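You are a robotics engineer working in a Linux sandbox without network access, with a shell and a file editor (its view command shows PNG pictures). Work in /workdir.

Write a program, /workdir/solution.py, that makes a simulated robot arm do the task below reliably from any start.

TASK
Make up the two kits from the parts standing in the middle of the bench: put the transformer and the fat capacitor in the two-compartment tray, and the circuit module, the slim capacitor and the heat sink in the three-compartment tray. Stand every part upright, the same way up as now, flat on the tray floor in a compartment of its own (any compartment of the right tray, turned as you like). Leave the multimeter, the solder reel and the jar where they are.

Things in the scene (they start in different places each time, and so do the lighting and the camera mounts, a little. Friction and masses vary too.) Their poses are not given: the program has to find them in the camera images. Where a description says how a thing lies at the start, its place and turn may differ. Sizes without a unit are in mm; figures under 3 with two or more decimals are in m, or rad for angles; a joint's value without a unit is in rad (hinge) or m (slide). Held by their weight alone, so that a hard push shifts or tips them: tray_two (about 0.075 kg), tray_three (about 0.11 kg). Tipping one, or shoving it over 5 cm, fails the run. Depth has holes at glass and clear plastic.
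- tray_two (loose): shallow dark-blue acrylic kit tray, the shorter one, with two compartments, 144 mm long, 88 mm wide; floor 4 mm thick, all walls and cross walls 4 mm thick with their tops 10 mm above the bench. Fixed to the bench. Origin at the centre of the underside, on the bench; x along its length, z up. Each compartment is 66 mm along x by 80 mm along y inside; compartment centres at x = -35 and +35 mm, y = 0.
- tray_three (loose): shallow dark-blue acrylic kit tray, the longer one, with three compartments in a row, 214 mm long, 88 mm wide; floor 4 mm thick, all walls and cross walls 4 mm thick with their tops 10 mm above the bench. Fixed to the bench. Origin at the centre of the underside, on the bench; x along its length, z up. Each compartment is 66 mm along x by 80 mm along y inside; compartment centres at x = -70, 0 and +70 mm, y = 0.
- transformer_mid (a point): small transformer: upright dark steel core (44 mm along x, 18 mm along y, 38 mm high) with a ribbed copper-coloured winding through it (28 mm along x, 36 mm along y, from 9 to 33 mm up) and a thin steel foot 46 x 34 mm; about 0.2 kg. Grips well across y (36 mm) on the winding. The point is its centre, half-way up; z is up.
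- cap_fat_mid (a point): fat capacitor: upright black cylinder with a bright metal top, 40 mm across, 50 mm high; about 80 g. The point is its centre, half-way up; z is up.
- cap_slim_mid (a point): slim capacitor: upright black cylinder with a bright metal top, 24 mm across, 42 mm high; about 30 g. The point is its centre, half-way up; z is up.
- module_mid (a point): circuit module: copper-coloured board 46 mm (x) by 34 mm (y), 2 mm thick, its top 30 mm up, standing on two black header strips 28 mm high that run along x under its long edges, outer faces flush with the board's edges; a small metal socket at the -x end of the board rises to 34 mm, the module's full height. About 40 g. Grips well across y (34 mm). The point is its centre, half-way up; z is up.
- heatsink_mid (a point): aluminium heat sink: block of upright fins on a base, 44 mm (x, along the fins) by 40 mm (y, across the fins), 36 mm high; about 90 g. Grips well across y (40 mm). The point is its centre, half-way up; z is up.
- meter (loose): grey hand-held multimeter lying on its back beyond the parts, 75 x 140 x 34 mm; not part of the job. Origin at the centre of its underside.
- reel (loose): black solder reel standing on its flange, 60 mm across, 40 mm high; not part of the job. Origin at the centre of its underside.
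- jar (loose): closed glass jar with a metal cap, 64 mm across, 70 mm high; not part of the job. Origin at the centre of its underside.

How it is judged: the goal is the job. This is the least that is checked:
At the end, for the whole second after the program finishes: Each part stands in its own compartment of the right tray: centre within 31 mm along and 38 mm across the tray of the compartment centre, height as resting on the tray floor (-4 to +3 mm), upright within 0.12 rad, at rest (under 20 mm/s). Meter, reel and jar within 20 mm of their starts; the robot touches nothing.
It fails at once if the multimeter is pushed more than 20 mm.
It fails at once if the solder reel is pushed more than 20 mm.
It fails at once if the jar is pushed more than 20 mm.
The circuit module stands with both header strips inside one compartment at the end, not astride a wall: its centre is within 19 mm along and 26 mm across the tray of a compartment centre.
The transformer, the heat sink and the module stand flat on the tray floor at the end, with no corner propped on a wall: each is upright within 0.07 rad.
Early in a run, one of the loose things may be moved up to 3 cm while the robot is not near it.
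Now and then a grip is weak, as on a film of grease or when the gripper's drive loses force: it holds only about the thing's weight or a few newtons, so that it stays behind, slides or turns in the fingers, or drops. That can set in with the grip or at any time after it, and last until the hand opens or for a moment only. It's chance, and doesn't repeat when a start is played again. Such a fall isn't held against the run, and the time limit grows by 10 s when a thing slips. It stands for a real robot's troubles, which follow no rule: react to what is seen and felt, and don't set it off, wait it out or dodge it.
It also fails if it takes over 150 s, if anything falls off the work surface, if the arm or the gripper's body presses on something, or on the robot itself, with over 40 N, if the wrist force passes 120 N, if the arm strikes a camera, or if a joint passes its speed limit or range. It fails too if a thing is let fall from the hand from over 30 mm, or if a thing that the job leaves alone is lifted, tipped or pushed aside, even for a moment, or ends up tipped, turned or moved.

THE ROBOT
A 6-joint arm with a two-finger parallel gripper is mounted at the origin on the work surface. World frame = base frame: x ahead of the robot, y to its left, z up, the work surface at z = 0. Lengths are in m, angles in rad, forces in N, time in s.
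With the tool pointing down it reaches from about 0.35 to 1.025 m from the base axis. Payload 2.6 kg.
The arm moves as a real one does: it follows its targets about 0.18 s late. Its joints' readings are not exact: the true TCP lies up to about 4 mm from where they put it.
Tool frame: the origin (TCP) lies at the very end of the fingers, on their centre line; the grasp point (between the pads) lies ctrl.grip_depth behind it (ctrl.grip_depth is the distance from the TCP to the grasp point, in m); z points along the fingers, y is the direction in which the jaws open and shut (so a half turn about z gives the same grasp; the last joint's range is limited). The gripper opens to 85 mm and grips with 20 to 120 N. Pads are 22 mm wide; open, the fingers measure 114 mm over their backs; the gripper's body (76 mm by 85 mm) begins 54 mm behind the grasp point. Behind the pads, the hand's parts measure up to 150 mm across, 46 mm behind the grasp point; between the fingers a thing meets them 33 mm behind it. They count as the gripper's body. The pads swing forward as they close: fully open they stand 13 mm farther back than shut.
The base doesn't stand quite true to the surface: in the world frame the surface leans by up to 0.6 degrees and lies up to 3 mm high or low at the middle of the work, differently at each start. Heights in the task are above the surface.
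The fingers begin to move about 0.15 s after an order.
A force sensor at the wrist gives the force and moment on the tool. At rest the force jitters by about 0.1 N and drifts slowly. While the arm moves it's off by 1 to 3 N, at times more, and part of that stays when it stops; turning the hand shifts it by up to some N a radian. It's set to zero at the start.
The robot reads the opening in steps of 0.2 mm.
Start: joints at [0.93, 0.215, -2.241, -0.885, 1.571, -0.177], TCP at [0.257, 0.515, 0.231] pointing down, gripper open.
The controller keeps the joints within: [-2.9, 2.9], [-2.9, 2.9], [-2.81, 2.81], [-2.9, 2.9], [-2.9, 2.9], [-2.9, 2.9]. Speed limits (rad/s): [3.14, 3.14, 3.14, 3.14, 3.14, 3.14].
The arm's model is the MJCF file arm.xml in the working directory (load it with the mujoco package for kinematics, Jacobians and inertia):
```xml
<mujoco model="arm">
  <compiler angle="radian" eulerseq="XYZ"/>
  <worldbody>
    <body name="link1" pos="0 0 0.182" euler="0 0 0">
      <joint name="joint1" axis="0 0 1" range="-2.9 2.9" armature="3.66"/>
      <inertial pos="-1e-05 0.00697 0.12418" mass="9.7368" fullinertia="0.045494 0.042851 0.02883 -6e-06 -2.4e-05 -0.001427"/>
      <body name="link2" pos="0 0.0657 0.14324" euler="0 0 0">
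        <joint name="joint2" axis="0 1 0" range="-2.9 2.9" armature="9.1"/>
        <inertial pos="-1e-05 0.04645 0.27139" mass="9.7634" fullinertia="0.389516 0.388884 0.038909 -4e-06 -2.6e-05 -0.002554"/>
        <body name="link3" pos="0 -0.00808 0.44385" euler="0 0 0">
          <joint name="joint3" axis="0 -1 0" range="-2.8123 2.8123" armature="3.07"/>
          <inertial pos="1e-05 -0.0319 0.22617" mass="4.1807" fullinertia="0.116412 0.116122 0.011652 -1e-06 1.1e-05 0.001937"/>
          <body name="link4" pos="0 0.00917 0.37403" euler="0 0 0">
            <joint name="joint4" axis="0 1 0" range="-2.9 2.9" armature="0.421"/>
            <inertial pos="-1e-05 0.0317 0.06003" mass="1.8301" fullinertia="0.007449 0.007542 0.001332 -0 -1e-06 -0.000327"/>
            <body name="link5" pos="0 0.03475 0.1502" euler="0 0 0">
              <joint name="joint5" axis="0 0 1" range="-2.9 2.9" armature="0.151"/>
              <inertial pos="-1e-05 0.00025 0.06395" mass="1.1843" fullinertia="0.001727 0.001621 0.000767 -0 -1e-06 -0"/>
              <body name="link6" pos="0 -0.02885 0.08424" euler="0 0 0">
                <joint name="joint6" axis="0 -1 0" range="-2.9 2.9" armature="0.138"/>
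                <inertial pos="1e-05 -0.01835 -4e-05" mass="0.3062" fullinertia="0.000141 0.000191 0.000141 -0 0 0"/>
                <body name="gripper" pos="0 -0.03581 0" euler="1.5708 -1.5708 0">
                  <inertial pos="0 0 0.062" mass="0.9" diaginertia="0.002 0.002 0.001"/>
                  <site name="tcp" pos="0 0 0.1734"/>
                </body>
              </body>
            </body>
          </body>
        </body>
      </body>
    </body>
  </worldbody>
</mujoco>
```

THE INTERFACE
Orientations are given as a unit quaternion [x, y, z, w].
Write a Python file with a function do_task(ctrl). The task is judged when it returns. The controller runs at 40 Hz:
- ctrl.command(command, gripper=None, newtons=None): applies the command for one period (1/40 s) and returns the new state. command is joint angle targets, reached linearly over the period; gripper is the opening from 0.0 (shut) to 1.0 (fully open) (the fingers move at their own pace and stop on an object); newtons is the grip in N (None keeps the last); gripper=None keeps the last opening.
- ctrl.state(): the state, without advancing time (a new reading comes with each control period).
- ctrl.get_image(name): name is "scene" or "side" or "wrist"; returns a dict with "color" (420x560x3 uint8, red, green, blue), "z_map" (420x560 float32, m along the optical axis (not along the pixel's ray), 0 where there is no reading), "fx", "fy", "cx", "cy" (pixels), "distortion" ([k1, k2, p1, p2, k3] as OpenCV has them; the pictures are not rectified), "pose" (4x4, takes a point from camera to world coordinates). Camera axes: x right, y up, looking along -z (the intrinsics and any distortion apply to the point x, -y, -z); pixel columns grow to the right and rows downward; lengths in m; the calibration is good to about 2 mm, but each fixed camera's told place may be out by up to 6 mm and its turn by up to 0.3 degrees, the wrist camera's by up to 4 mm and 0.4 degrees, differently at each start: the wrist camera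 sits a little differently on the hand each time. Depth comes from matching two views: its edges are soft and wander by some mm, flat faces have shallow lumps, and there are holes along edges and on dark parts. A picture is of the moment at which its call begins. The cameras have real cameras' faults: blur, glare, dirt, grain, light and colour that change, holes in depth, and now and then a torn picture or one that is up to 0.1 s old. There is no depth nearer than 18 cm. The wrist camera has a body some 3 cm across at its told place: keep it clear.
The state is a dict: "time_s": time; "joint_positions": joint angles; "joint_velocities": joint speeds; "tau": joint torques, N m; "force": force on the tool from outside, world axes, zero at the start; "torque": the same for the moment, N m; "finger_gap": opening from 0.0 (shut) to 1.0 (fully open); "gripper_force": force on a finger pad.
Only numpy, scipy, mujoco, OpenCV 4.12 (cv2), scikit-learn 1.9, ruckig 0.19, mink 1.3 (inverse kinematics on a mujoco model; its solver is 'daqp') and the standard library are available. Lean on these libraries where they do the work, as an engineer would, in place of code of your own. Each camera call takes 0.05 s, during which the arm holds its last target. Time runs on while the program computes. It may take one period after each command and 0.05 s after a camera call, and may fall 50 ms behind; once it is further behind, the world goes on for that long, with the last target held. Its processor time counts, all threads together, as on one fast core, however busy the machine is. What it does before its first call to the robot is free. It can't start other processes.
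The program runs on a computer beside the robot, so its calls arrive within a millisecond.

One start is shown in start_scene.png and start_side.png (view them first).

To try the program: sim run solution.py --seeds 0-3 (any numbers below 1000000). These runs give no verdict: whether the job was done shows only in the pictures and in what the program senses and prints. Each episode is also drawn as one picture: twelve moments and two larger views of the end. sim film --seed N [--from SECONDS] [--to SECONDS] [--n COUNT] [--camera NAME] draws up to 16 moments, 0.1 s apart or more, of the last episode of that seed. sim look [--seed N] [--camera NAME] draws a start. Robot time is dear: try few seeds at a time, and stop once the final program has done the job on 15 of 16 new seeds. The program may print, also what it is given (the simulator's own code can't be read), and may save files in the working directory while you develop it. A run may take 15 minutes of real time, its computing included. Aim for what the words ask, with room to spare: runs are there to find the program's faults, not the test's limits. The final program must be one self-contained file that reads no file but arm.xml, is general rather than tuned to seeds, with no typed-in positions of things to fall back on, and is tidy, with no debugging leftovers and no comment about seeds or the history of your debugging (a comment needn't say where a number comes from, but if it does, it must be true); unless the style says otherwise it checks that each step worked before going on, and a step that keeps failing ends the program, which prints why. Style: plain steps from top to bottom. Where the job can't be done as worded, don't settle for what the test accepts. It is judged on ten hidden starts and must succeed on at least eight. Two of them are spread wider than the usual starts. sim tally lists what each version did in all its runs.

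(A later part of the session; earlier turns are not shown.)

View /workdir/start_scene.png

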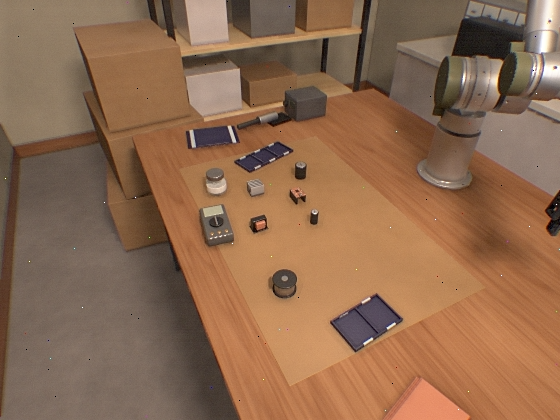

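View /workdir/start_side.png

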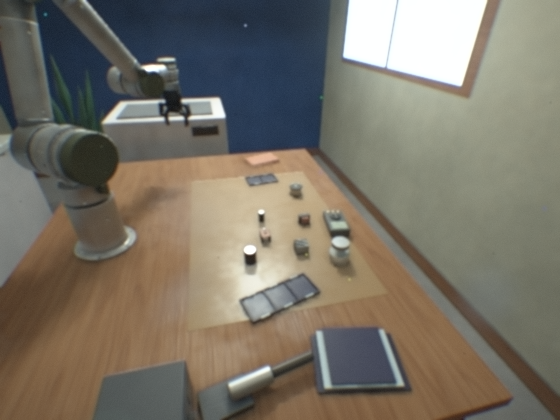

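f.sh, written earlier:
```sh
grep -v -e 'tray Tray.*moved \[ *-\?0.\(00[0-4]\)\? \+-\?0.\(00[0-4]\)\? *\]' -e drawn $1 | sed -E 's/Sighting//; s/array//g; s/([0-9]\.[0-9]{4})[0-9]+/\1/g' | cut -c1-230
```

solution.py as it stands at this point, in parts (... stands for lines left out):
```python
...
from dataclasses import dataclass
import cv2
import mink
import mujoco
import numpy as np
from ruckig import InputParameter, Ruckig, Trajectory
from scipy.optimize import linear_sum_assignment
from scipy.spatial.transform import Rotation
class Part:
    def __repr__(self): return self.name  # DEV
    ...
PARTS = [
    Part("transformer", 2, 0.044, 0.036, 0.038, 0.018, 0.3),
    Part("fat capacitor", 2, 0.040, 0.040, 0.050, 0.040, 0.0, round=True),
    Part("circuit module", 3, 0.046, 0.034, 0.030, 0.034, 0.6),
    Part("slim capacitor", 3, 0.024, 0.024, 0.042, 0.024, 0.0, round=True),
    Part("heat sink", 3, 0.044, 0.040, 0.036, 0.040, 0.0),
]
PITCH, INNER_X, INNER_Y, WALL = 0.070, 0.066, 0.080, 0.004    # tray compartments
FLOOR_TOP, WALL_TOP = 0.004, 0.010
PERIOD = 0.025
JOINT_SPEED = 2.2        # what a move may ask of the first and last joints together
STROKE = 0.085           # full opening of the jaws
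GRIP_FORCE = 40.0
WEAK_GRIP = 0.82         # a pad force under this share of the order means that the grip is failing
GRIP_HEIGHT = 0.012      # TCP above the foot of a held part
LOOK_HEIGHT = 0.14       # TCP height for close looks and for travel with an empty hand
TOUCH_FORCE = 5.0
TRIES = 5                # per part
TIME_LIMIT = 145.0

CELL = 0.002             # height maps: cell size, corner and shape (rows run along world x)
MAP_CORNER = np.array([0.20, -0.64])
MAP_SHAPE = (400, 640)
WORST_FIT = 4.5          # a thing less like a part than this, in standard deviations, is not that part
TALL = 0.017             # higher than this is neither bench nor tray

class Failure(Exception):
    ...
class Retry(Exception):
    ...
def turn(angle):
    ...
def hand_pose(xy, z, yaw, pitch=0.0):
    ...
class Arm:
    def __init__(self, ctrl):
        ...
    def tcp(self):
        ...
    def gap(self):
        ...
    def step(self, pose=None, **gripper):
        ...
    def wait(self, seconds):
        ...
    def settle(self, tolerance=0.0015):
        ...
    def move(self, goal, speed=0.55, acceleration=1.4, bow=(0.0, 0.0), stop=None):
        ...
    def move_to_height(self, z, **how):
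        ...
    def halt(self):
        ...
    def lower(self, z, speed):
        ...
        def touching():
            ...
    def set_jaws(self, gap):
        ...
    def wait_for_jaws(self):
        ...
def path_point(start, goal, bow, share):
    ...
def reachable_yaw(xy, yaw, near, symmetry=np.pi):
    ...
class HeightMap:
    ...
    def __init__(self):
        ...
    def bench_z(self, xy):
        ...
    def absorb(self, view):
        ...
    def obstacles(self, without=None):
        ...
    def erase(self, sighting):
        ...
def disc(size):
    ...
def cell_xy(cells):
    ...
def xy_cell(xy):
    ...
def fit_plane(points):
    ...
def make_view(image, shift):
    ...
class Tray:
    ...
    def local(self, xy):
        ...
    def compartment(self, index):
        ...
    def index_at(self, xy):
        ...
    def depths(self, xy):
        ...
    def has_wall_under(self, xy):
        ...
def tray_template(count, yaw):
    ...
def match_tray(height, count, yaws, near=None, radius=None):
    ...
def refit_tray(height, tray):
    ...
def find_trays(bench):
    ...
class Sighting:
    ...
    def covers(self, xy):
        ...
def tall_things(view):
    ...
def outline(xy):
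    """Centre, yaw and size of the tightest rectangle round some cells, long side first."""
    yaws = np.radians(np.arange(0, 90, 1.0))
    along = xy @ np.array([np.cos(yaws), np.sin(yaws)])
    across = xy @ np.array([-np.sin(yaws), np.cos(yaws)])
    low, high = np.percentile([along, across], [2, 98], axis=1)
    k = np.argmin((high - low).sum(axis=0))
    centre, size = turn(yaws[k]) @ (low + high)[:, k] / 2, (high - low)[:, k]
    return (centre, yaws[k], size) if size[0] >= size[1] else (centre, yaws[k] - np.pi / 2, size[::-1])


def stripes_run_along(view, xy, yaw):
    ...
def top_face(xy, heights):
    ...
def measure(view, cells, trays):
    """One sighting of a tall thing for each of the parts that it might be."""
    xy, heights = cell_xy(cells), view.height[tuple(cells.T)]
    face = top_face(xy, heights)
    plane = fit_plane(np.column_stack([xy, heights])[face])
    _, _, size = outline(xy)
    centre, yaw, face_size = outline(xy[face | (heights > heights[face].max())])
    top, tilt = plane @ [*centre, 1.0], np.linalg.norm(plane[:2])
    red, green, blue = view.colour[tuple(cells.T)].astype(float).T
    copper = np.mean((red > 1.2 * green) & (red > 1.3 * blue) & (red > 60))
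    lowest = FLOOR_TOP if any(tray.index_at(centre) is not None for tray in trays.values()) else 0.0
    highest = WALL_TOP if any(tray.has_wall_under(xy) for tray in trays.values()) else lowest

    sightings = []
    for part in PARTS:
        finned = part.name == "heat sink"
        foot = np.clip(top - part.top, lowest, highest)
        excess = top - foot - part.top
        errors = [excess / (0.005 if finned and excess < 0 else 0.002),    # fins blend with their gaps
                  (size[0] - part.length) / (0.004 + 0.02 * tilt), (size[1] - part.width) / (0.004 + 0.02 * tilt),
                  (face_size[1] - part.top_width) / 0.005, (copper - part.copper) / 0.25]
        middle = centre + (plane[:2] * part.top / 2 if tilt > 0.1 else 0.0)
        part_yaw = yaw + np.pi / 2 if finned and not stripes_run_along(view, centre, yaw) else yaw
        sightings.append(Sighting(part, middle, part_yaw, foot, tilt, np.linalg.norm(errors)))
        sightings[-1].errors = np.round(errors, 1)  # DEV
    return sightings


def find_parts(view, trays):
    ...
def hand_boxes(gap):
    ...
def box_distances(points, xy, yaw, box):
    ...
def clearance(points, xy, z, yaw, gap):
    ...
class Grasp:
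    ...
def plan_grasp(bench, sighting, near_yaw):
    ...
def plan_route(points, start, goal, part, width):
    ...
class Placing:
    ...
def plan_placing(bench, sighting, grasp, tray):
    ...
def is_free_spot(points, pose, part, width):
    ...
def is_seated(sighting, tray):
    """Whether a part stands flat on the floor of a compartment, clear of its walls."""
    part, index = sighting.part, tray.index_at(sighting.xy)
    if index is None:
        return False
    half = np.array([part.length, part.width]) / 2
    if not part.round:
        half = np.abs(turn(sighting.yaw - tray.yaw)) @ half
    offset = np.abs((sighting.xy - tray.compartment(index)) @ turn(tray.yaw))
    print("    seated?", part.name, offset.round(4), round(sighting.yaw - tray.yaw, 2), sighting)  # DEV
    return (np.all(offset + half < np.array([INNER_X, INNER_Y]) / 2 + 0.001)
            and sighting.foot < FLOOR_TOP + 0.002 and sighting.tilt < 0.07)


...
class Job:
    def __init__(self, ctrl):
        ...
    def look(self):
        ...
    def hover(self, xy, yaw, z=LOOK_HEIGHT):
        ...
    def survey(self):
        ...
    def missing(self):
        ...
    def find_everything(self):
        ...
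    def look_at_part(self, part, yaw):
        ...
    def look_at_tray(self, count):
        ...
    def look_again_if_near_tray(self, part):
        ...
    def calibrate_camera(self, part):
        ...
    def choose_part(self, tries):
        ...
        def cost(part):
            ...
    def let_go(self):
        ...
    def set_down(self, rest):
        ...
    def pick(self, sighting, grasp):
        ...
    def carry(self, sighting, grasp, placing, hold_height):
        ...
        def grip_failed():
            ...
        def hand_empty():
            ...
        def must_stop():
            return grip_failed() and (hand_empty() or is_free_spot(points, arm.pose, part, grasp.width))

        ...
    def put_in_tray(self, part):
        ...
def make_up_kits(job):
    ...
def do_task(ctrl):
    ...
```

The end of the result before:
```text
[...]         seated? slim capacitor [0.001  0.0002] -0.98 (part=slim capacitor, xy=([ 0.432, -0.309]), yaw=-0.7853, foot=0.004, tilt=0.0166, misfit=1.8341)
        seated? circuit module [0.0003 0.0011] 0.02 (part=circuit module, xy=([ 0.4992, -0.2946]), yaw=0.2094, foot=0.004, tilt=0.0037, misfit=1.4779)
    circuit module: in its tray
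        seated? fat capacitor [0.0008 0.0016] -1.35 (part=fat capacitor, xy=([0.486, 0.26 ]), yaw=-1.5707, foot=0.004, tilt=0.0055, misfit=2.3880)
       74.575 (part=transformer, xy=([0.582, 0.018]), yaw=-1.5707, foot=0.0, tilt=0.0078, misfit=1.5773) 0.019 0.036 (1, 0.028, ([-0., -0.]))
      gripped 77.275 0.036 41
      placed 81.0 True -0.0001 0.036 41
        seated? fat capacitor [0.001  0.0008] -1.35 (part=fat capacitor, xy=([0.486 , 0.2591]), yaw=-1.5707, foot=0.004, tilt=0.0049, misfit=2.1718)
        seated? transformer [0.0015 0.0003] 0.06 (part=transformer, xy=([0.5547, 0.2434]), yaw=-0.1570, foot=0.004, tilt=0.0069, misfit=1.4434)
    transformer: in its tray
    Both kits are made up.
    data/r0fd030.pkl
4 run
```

```bash
cd /workdir; python - <<'E'
s=open('solution.py').read()
def rep(a,b):
    global s
    assert s.count(a)==1,a
    s=s.replace(a,b)
rep("TRIES = 5                # per part\nTIME_LIMIT = 145.0\n","TRIES = 6                # per part\n")
rep("[2, 98], axis=1)","[1, 99], axis=1)")
rep("(high - low)[:, k]\n","(high - low)[:, k] + CELL\n")
rep("""        foot = np.clip(top - part.top, lowest, highest)
        excess = top - foot - part.top
""","""        foot = top - part.top
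        excess = foot - np.clip(foot, lowest, highest)
""")
rep("part_yaw, foot, tilt,","part_yaw, max(foot, lowest), tilt,")
rep("sighting.foot < FLOOR_TOP + 0.002 and sighting.tilt < 0.07)","sighting.foot < FLOOR_TOP + 0.002 and sighting.tilt < (0.12 if part.round else 0.07))")
rep("""            return grip_failed() and (hand_empty() or is_free_spot(points, arm.pose, part, grasp.width))
""","""            if not grip_failed():
                return False
            over_tray = any(tray.depths(arm.pose[:2])[0] > 0 for tray in self.trays.values())
            return hand_empty() or (not over_tray and is_free_spot(points, arm.pose, part, grasp.width))
""")
open('solution.py','w').write(s)
E
cat > drop.txt <<'E'

_carry = Job.carry
_done = set()
def _c(self, sighting, grasp, placing, hold):
    arm = self.arm; step = arm.step; n = [None]; tray = self.trays[sighting.part.tray]
    def s2(pose=None, **g):
        if n[0] is None and sighting.part.name in DROP and sighting.part not in _done and tray.depths(arm.tcp()[:2, 3])[0] > DROP_AT:
            n[0] = 0; _done.add(sighting.part); g = dict(gripper=(arm.gap() + .006) / STROKE); print("  INDUCED DROP", sighting.part, arm.state['time_s'])
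        elif n[0] is not None:
            n[0] += 1
            if n[0] == 8: g = dict(gripper=0.0)
        step(pose, **g)
    arm.step = s2
    try: _carry(self, sighting, grasp, placing, hold)
    finally: del arm.step
Job.carry = _c
E
(cat solution.py drop.txt wrap.txt; echo 'DROP=("transformer","heat sink","circuit module"); DROP_AT=-0.04') > dev.py; sim run dev.py --seeds 11,12 > o.txt; sh f.sh o.txt
(cat solution.py drop.txt wrap.txt; echo 'DROP=("fat capacitor","slim capacitor"); DROP_AT=-0.04') > dev.py; sim run dev.py --seeds 13,14 > o2.txt; sh f.sh o2.txt; grep drawn o.txt o2.txt
```

```text
seed 11: stopped at 134.03 s: the program stopped with an error, or used up its computing time (134.03 s, 2.58 s of it while the program computed)
  peaks (forces smoothed over 0.04 s; joint_speed as a share of its limit): {'wrist_N': 23.53, 'joint_speed': 0.7}
  printed:
    Traceback (most recent call last):
      File "/workdir/dev.py", line 856, in do_task
        pickle.dump((r.log,r.ims),open(name,'wb')); print(name)
        ~~~~~~~~~~~^^^^^^^^^^^^^^^^^^^^^^^^^^^^^^^
    OSError: [Errno 27] File too large
    tray 3 Tray(count=3, xy=([ 0.507, -0.271]), yaw=-0.2268, plane=None) 0.7330
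    tray 2 Tray(count=2, xy=([0.507, 0.287]), yaw=-0.2879, plane=None) 0.7457
        (part=transformer, xy=([0.577 , 0.0171]), yaw=-0.6981, foot=0.0, tilt=0.0640, misfit=3.1423) [-1.8 -0.5 -2.1  0.6 -1.2]
    shift [0.0031 0.0012]
       15.2667 (part=fat capacitor, xy=([0.451 , 0.0748]), yaw=-1.3788, foot=0.0001, tilt=0.0019, misfit=0.9627) 0.019 0.04 (0, 0.028, ([-0.,  0.]))
      gripped 18.2 0.0389 41
      placed 22.175 True -0.0004 0.0389 42
        seated? fat capacitor [0.0017 0.0015] -0.94 (part=fat capacitor, xy=([0.4736, 0.3002]), yaw=-1.2391, foot=0.0040, tilt=0.0166, misfit=0.9322)
    fat capacitor: in its tray
       29.65 (part=circuit module, xy=([ 0.6583, -0.0894]), yaw=0.4712, foot=0.0001, tilt=0.0049, misfit=0.7348) 0.019 0.034 (0, 0.028, ([ 0., -0.]))
      gripped 32.375 0.0329 43
      INDUCED DROP circuit module 34.175
      weak 34.35 0.0
    circuit module: it slipped out of the fingers
        seated? circuit module [0.0333 0.0439] 0.07 (part=circuit module, xy=([ 0.4791, -0.218 ]), yaw=-0.1570, foot=0.0043, tilt=0.3572, misfit=0.7169)
       39.3083 (part=circuit module, xy=([ 0.4779, -0.2183]), yaw=-0.1396, foot=0.0043, tilt=0.3625, misfit=0.6167) 0.0151 0.034 (0, 0.028, ([ 0., -0.]))
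      gripped 41.9417 0.0377 37
      placed 44.5167 True 0.0042 0.0377 38
        seated? circuit module [0.0018 0.0014] -0.02 (part=circuit module, xy=([ 0.4362, -0.2551]), yaw=-0.2443, foot=0.0040, tilt=0.0057, misfit=1.5061)
    circuit module: in its tray
       50.425 (part=heat sink, xy=([0.5631, 0.0115]), yaw=0.4886, foot=0.0, tilt=0.0023, misfit=0.6016) 0.019 0.04 (2, 0.028, ([0., 0.]))
      gripped 53.075 0.0392 43
      INDUCED DROP heat sink 55.075
      weak 55.25 0.0
    heat sink: it slipped out of the fingers
       68.1167 (part=heat sink, xy=([ 0.5732, -0.2766]), yaw=-0.1396, foot=0.004, tilt=0.0078, misfit=0.7904) 0.019 0.04 (1, 0.028, ([-0., -0.]))
      gripped 71.3667 0.0392 42
      placed 74.2917 True -0.0 0.0392 42
        seated? circuit module [0.0022 0.0011] -0.03 (part=circuit module, xy=([ 0.4366, -0.2549]), yaw=-0.2617, foot=0.0040, tilt=0.0039, misfit=1.3496)
        seated? heat sink [0.0002 0.0012] -0.02 (part=heat sink, xy=([ 0.5035, -0.2679]), yaw=-0.2443, foot=0.004, tilt=0.0060, misfit=0.4847)
    heat sink: in its tray
       79.6333 (part=slim capacitor, xy=([0.671, 0.078]), yaw=-1.5707, foot=0.0001, tilt=0.0136, misfit=0.6198) 0.019 0.024 (2, 0.028, ([ 0., -0.]))
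      gripped 82.4333 0.0227 41
      placed 86.9083 True 0.0009 0.0227 41
        seated? circuit module [0.0011 0.002 ] -0.02 (part=circuit module, xy=([ 0.4375, -0.2554]), yaw=-0.2443, foot=0.0041, tilt=0.0130, misfit=1.2804)
        seated? heat sink [0.0008 0.0001] -0.03 (part=heat sink, xy=([ 0.5042, -0.2689]), yaw=-0.2617, foot=0.004, tilt=0.0081, misfit=0.5303)
        seated? slim capacitor [0.0001 0.0003] 0.23 (part=slim capacitor, xy=([ 0.573, -0.285]), yaw=0.0, foot=0.0040, tilt=0.0266, misfit=0.6457)
    slim capacitor: in its tray
        seated? fat capacitor [0.0009 0.0021] -1.27 (part=fat capacitor, xy=([0.473, 0.301]), yaw=-1.5707, foot=0.0040, tilt=0.0214, misfit=0.6205)
       94.2583 (part=transformer, xy=([ 0.4659, -0.1167]), yaw=1.4311, foot=0.0, tilt=0.0034, misfit=1.5544) 0.019 0.036 (1, 0.028, ([-0.,  0.]))
      gripped 97.1083 0.0351 44
      INDUCED DROP transformer 99.6583
      weak 99.8333 0.0
    transformer: it slipped out of the fingers
        (part=transformer, xy=([0.5319, 0.2777]), yaw=-0.3665, foot=0.004, tilt=0.0653, misfit=3.6081) [-1.4  0.3  0.5  3.1  1. ]
        (part=transformer, xy=([0.5342, 0.2786]), yaw=-0.2443, foot=0.004, tilt=0.0761, misfit=3.1433) [-1.4  0.3 -0.   2.7  0.8]
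    Stopped: cannot get a good look at the transformer
seed 12: ran (109.82 s, 2.09 s of it while the program computed)
  peaks (forces smoothed over 0.04 s; joint_speed as a share of its limit): {'wrist_N': 12.81, 'joint_speed': 0.7}
  printed:
    tray 3 Tray(count=3, xy=([0.407, 0.295]), yaw=-0.2443, plane=None) 0.7504
    tray 2 Tray(count=2, xy=([ 0.585, -0.261]), yaw=-0.2007, plane=None) 0.7448
        (part=transformer, xy=([0.5494, 0.0052]), yaw=1.4486, foot=0.0, tilt=0.0579, misfit=3.1849) [-0.4 -1.8 -2.4 -0.9  0.4]
    shift [-0.0021 -0.001 ]
       14.725 (part=slim capacitor, xy=([0.402, 0.159]), yaw=0.0, foot=3.5939e-05, tilt=0.0098, misfit=0.6223) 0.019 0.024 (0, 0.028, ([-0., -0.]))
      gripped 17.5 0.0225 42
      placed 21.3 True -0.0001 0.0225 42
        seated? slim capacitor [0.0016 0.0015] -0.23 (part=slim capacitor, xy=([0.343, 0.309]), yaw=-0.4712, foot=0.0040, tilt=0.0419, misfit=0.6956)
    slim capacitor: in its tray
       26.8167 (part=circuit module, xy=([0.6816, 0.0925]), yaw=0.1745, foot=0.0001, tilt=0.0029, misfit=0.5478) 0.019 0.034 (2, 0.028, ([-0.0531, -0.0598]))
      gripped 29.3 0.0327 45
      INDUCED DROP circuit module 31.85
      weak 32.025 0.0
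    circuit module: it slipped out of the fingers
        seated? slim capacitor [0.0016 0.0015] -1.33 (part=slim capacitor, xy=([0.343, 0.309]), yaw=-1.5707, foot=0.0040, tilt=0.0526, misfit=0.6881)
        seated? heat sink [0.0093 0.0398] 0.17 (part=heat sink, xy=([0.4763, 0.2332]), yaw=-0.0698, foot=0.004, tilt=0.1311, misfit=1.8729)
       46.1333 (part=heat sink, xy=([ 0.5695, -0.1097]), yaw=0.4886, foot=0.0, tilt=0.0067, misfit=0.8646) 0.019 0.04 (1, 0.028, ([-0.0743, -0.0297]))
      gripped 49.5333 0.0389 44
      INDUCED DROP heat sink 52.8333
      weak 53.0083 0.0
    heat sink: it slipped out of the fingers
        seated? slim capacitor [0.0021 0.0004] -1.33 (part=slim capacitor, xy=([0.343, 0.309]), yaw=-1.5707, foot=0.0041, tilt=0.0224, misfit=0.6048)
        seated? heat sink [0.0036 0.0048] -0.03 (part=heat sink, xy=([0.4043, 0.2892]), yaw=-0.2792, foot=0.004, tilt=0.0063, misfit=0.5110)
        seated? circuit module [0.0096 0.0411] 0.17 (part=circuit module, xy=([0.4763, 0.2339]), yaw=-0.0698, foot=0.004, tilt=0.1351, misfit=0.9342)
    heat sink: in its tray
       57.9167 (part=circuit module, xy=([0.4765, 0.2343]), yaw=-0.0698, foot=0.004, tilt=0.1370, misfit=1.0362) 0.0184 0.034 (2, 0.028, ([-0.,  0.]))
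      gripped 60.4917 0.0334 40
      placed 63.2667 True 0.0037 0.0334 40
        seated? slim capacitor [0.0016 0.0018] 1.5 (part=slim capacitor, xy=([0.3431, 0.3093]), yaw=1.2566, foot=0.0040, tilt=0.0195, misfit=0.5745)
        seated? heat sink [0.0045 0.0031] -0.05 (part=heat sink, xy=([0.4039, 0.289 ]), yaw=-0.2967, foot=0.004, tilt=0.0016, misfit=0.4824)
        seated? circuit module [0.0008 0.0048] 0.02 (part=circuit module, xy=([0.4788, 0.2785]), yaw=-0.2268, foot=0.0041, tilt=0.0107, misfit=0.5068)
    circuit module: in its tray
       70.2833 (part=transformer, xy=([ 0.549 , -0.0021]), yaw=1.4835, foot=0.0, tilt=0.0067, misfit=1.4735) 0.019 0.036 (0, 0.028, ([0., 0.]))
      gripped 72.8667 0.0348 44
      INDUCED DROP transformer 74.6917
      weak 74.8667 0.0
    transformer: it slipped out of the fingers
        (part=transformer, xy=([ 0.5362, -0.2609]), yaw=-0.3839, foot=0.004, tilt=0.0808, misfit=3.5150) [-1.7  0.1  0.1  3.   0.6]
        (part=transformer, xy=([ 0.5357, -0.2614]), yaw=-0.4014, foot=0.004, tilt=0.0961, misfit=3.6870) [-1.7  0.2  0.1  3.2  0.7]
        (part=transformer, xy=([ 0.5356, -0.2607]), yaw=-0.4363, foot=0.004, tilt=0.0890, misfit=3.7129) [-1.7  0.2  0.1  3.2  0.7]
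    Stopped: cannot get a good look at the transformer
    data/r07efb8.pkl
2 run
seed 13: ran (80.56 s, 2.33 s of it while the program computed)
  peaks (forces smoothed over 0.04 s; joint_speed as a share of its limit): {'wrist_N': 10.19, 'joint_speed': 0.7}
  printed:
    tray 3 Tray(count=3, xy=([0.537, 0.273]), yaw=-0.3054, plane=None) 0.7397
    tray 2 Tray(count=2, xy=([ 0.429, -0.241]), yaw=-0.1483, plane=None) 0.7304
        (part=heat sink, xy=([0.7762, 0.1933]), yaw=-0.3141, foot=0.0039, tilt=0.0061, misfit=4.0678) [2.  3.5 0.6 0.5 0. ]
    shift [-0.0009  0.0017]
       15.4 (part=transformer, xy=([ 0.438, -0.072]), yaw=-1.5707, foot=0.0, tilt=0.0074, misfit=0.5649) 0.019 0.036 (0, 0.028, ([ 0., -0.]))
      gripped 18.1 0.0351 42
      placed 21.925 True -0.0002 0.0351 42
        seated? transformer [0.0031 0.0006] -0.09 (part=transformer, xy=([ 0.3954, -0.2406]), yaw=-0.2443, foot=0.004, tilt=0.0047, misfit=0.7501)
    transformer: in its tray
       29.95 (part=heat sink, xy=([0.4321, 0.1243]), yaw=0.3665, foot=0.0, tilt=0.0052, misfit=0.6217) 0.019 0.04 (0, 0.028, ([-0.,  0.]))
      gripped 32.65 0.0389 43
      placed 36.35 True -0.0002 0.0389 44
        seated? heat sink [0.0013 0.0003] -0.01 (part=heat sink, xy=([0.4696, 0.294 ]), yaw=-0.3141, foot=0.004, tilt=0.0037, misfit=0.7345)
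    heat sink: in its tray
       41.675 (part=slim capacitor, xy=([ 0.6179, -0.0907]), yaw=-1.2566, foot=0.0001, tilt=0.0038, misfit=0.3948) 0.019 0.024 (1, 0.028, ([-0.039 , -0.0089]))
      gripped 44.4417 0.0227 41
      INDUCED DROP slim capacitor 47.1167
      weak 47.2917 0.0
    slim capacitor: it slipped out of the fingers
        seated? heat sink [0.0006 0.    ] -0.03 (part=heat sink, xy=([0.4688, 0.2938]), yaw=-0.3316, foot=0.004, tilt=0.0030, misfit=0.6193)
        seated? transformer [0.0023 0.0001] -0.02 (part=transformer, xy=([ 0.3947, -0.2398]), yaw=-0.1745, foot=0.004, tilt=0.0100, misfit=0.7553)
       54.1917 (part=fat capacitor, xy=([0.6912, 0.1259]), yaw=1.3264, foot=6.4409e-05, tilt=0.0096, misfit=0.7959) 0.0135 0.04 (1, 0.04, ([ 0.0683, -0.0417]))
      gripped 56.7667 0.0389 41
      INDUCED DROP fat capacitor 60.1167
      weak 60.2917 0.0
    fat capacitor: it slipped out of the fingers
        (part=heat sink, xy=([ 0.5534, -0.2441]), yaw=-0.1047, foot=0.0022, tilt=0.0094, misfit=3.5552) [ 1.1  1.5 -0.4 -3.   0.1]
        seated? transformer [0.0025 0.0003] -0.03 (part=transformer, xy=([ 0.3949, -0.2397]), yaw=-0.1919, foot=0.004, tilt=0.0058, misfit=0.6903)
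    Stopped: cannot find, or not standing upright: fat capacitor, slim capacitor
    data/ra6fcc8.pkl
seed 14: ran (79.78 s, 2.18 s of it while the program computed)
  peaks (forces smoothed over 0.04 s; joint_speed as a share of its limit): {'wrist_N': 12.84, 'joint_speed': 0.7}
  printed:
    tray 3 Tray(count=3, xy=([0.435, 0.221]), yaw=0.1221, plane=None) 0.7253
    tray 2 Tray(count=2, xy=([ 0.517, -0.269]), yaw=0.2007, plane=None) 0.7584
    shift [0.0013 0.0004]
       15.2583 (part=circuit module, xy=([0.5793, 0.1319]), yaw=-0.3490, foot=8.6677e-05, tilt=0.0059, misfit=0.6094) 0.019 0.034 (0, 0.028, ([-0., -0.]))
      gripped 17.7167 0.0329 43
      placed 21.4917 True 0.0003 0.0329 45
        seated? circuit module [0.0001 0.0017] -0.02 (part=circuit module, xy=([0.3655, 0.2122]), yaw=0.1047, foot=0.0041, tilt=0.0078, misfit=0.9022)
    circuit module: in its tray
       26.8583 (part=heat sink, xy=([ 0.4172, -0.0881]), yaw=0.8901, foot=0.0, tilt=0.0053, misfit=0.7809) 0.019 0.04 (1, 0.028, ([-0.,  0.]))
      gripped 29.8833 0.0389 44
      placed 34.2583 True -0.0002 0.0389 45
        seated? circuit module [0.0004 0.0008] -0.03 (part=circuit module, xy=([0.3657, 0.2119]), yaw=0.0872, foot=0.0041, tilt=0.0087, misfit=0.6595)
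        seated? heat sink [0.0011 0.0004] 0.04 (part=heat sink, xy=([0.436 , 0.2195]), yaw=0.1570, foot=0.004, tilt=0.0103, misfit=0.6570)
    heat sink: in its tray
        (part=slim capacitor, xy=([ 0.6642, -0.106 ]), yaw=-0.3141, foot=0.0, tilt=0.1096, misfit=3.1432) [-0.1 -0.4 -2.  -2.4  0. ]
        (part=heat sink, xy=([ 0.8705, -0.0209]), yaw=-1.5009, foot=0.0, tilt=0.0337, misfit=3.0406) [-0.5  2.9 -0.5 -0.4  0.3]
       42.4833 (part=fat capacitor, xy=([ 0.6952, -0.009 ]), yaw=-0.1919, foot=5.1440e-05, tilt=0.0050, misfit=0.9495) 0.0159 0.04 (0, 0.056, ([-0.0313,  0.0249]))
      gripped 45.4833 0.0389 42
      INDUCED DROP fat capacitor 48.1333
      weak 48.3083 0.0
    fat capacitor: it slipped out of the fingers
        seated? transformer [0.0002 0.0118] -1.31 (part=transformer, xy=([ 0.4854, -0.2878]), yaw=-1.0995, foot=0.0044, tilt=0.0059, misfit=2.7032)
        seated? circuit module [0.0005 0.0015] -0.03 (part=circuit module, xy=([0.3659, 0.2121]), yaw=0.0872, foot=0.0042, tilt=0.0027, misfit=0.6032)
        seated? heat sink [0.0014 0.0012] 0.0 (part=heat sink, xy=([0.4362, 0.2204]), yaw=0.1221, foot=0.004, tilt=0.0027, misfit=0.7048)
        (part=transformer, xy=([ 0.6499, -0.0571]), yaw=0.9773, foot=0.0, tilt=0.3194, misfit=3.2005) [-0.4 -0.9 -2.2 -2.   0.5]
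       55.425 (part=slim capacitor, xy=([ 0.6641, -0.1094]), yaw=-0.5759, foot=0.0, tilt=0.0172, misfit=0.4768) 0.0141 0.024 (2, 0.056, ([-0., -0.]))
      gripped 58.95 0.0227 41
      INDUCED DROP slim capacitor 61.525
      weak 61.7 0.0
    slim capacitor: it slipped out of the fingers
        seated? circuit module [0.0005 0.0009] -0.03 (part=circuit module, xy=([0.3659, 0.2121]), yaw=0.0872, foot=0.0041, tilt=0.0116, misfit=0.4885)
        seated? heat sink [0.001  0.0003] 0.03 (part=heat sink, xy=([0.4359, 0.2194]), yaw=0.1396, foot=0.004, tilt=0.0027, misfit=0.7657)
    Stopped: cannot find, or not standing upright: fat capacitor, slim capacitor
    data/r00e693.pkl
2 run
o.txt:seed 11 drawn, picture: /workdir/pics/film_18_11.png
o.txt:seed 12 drawn, picture: /workdir/pics/film_18_12.png
o2.txt:seed 13 drawn, picture: /workdir/pics/film_20_13.png
o2.txt:seed 14 drawn, picture: /workdir/pics/film_20_14.png
```

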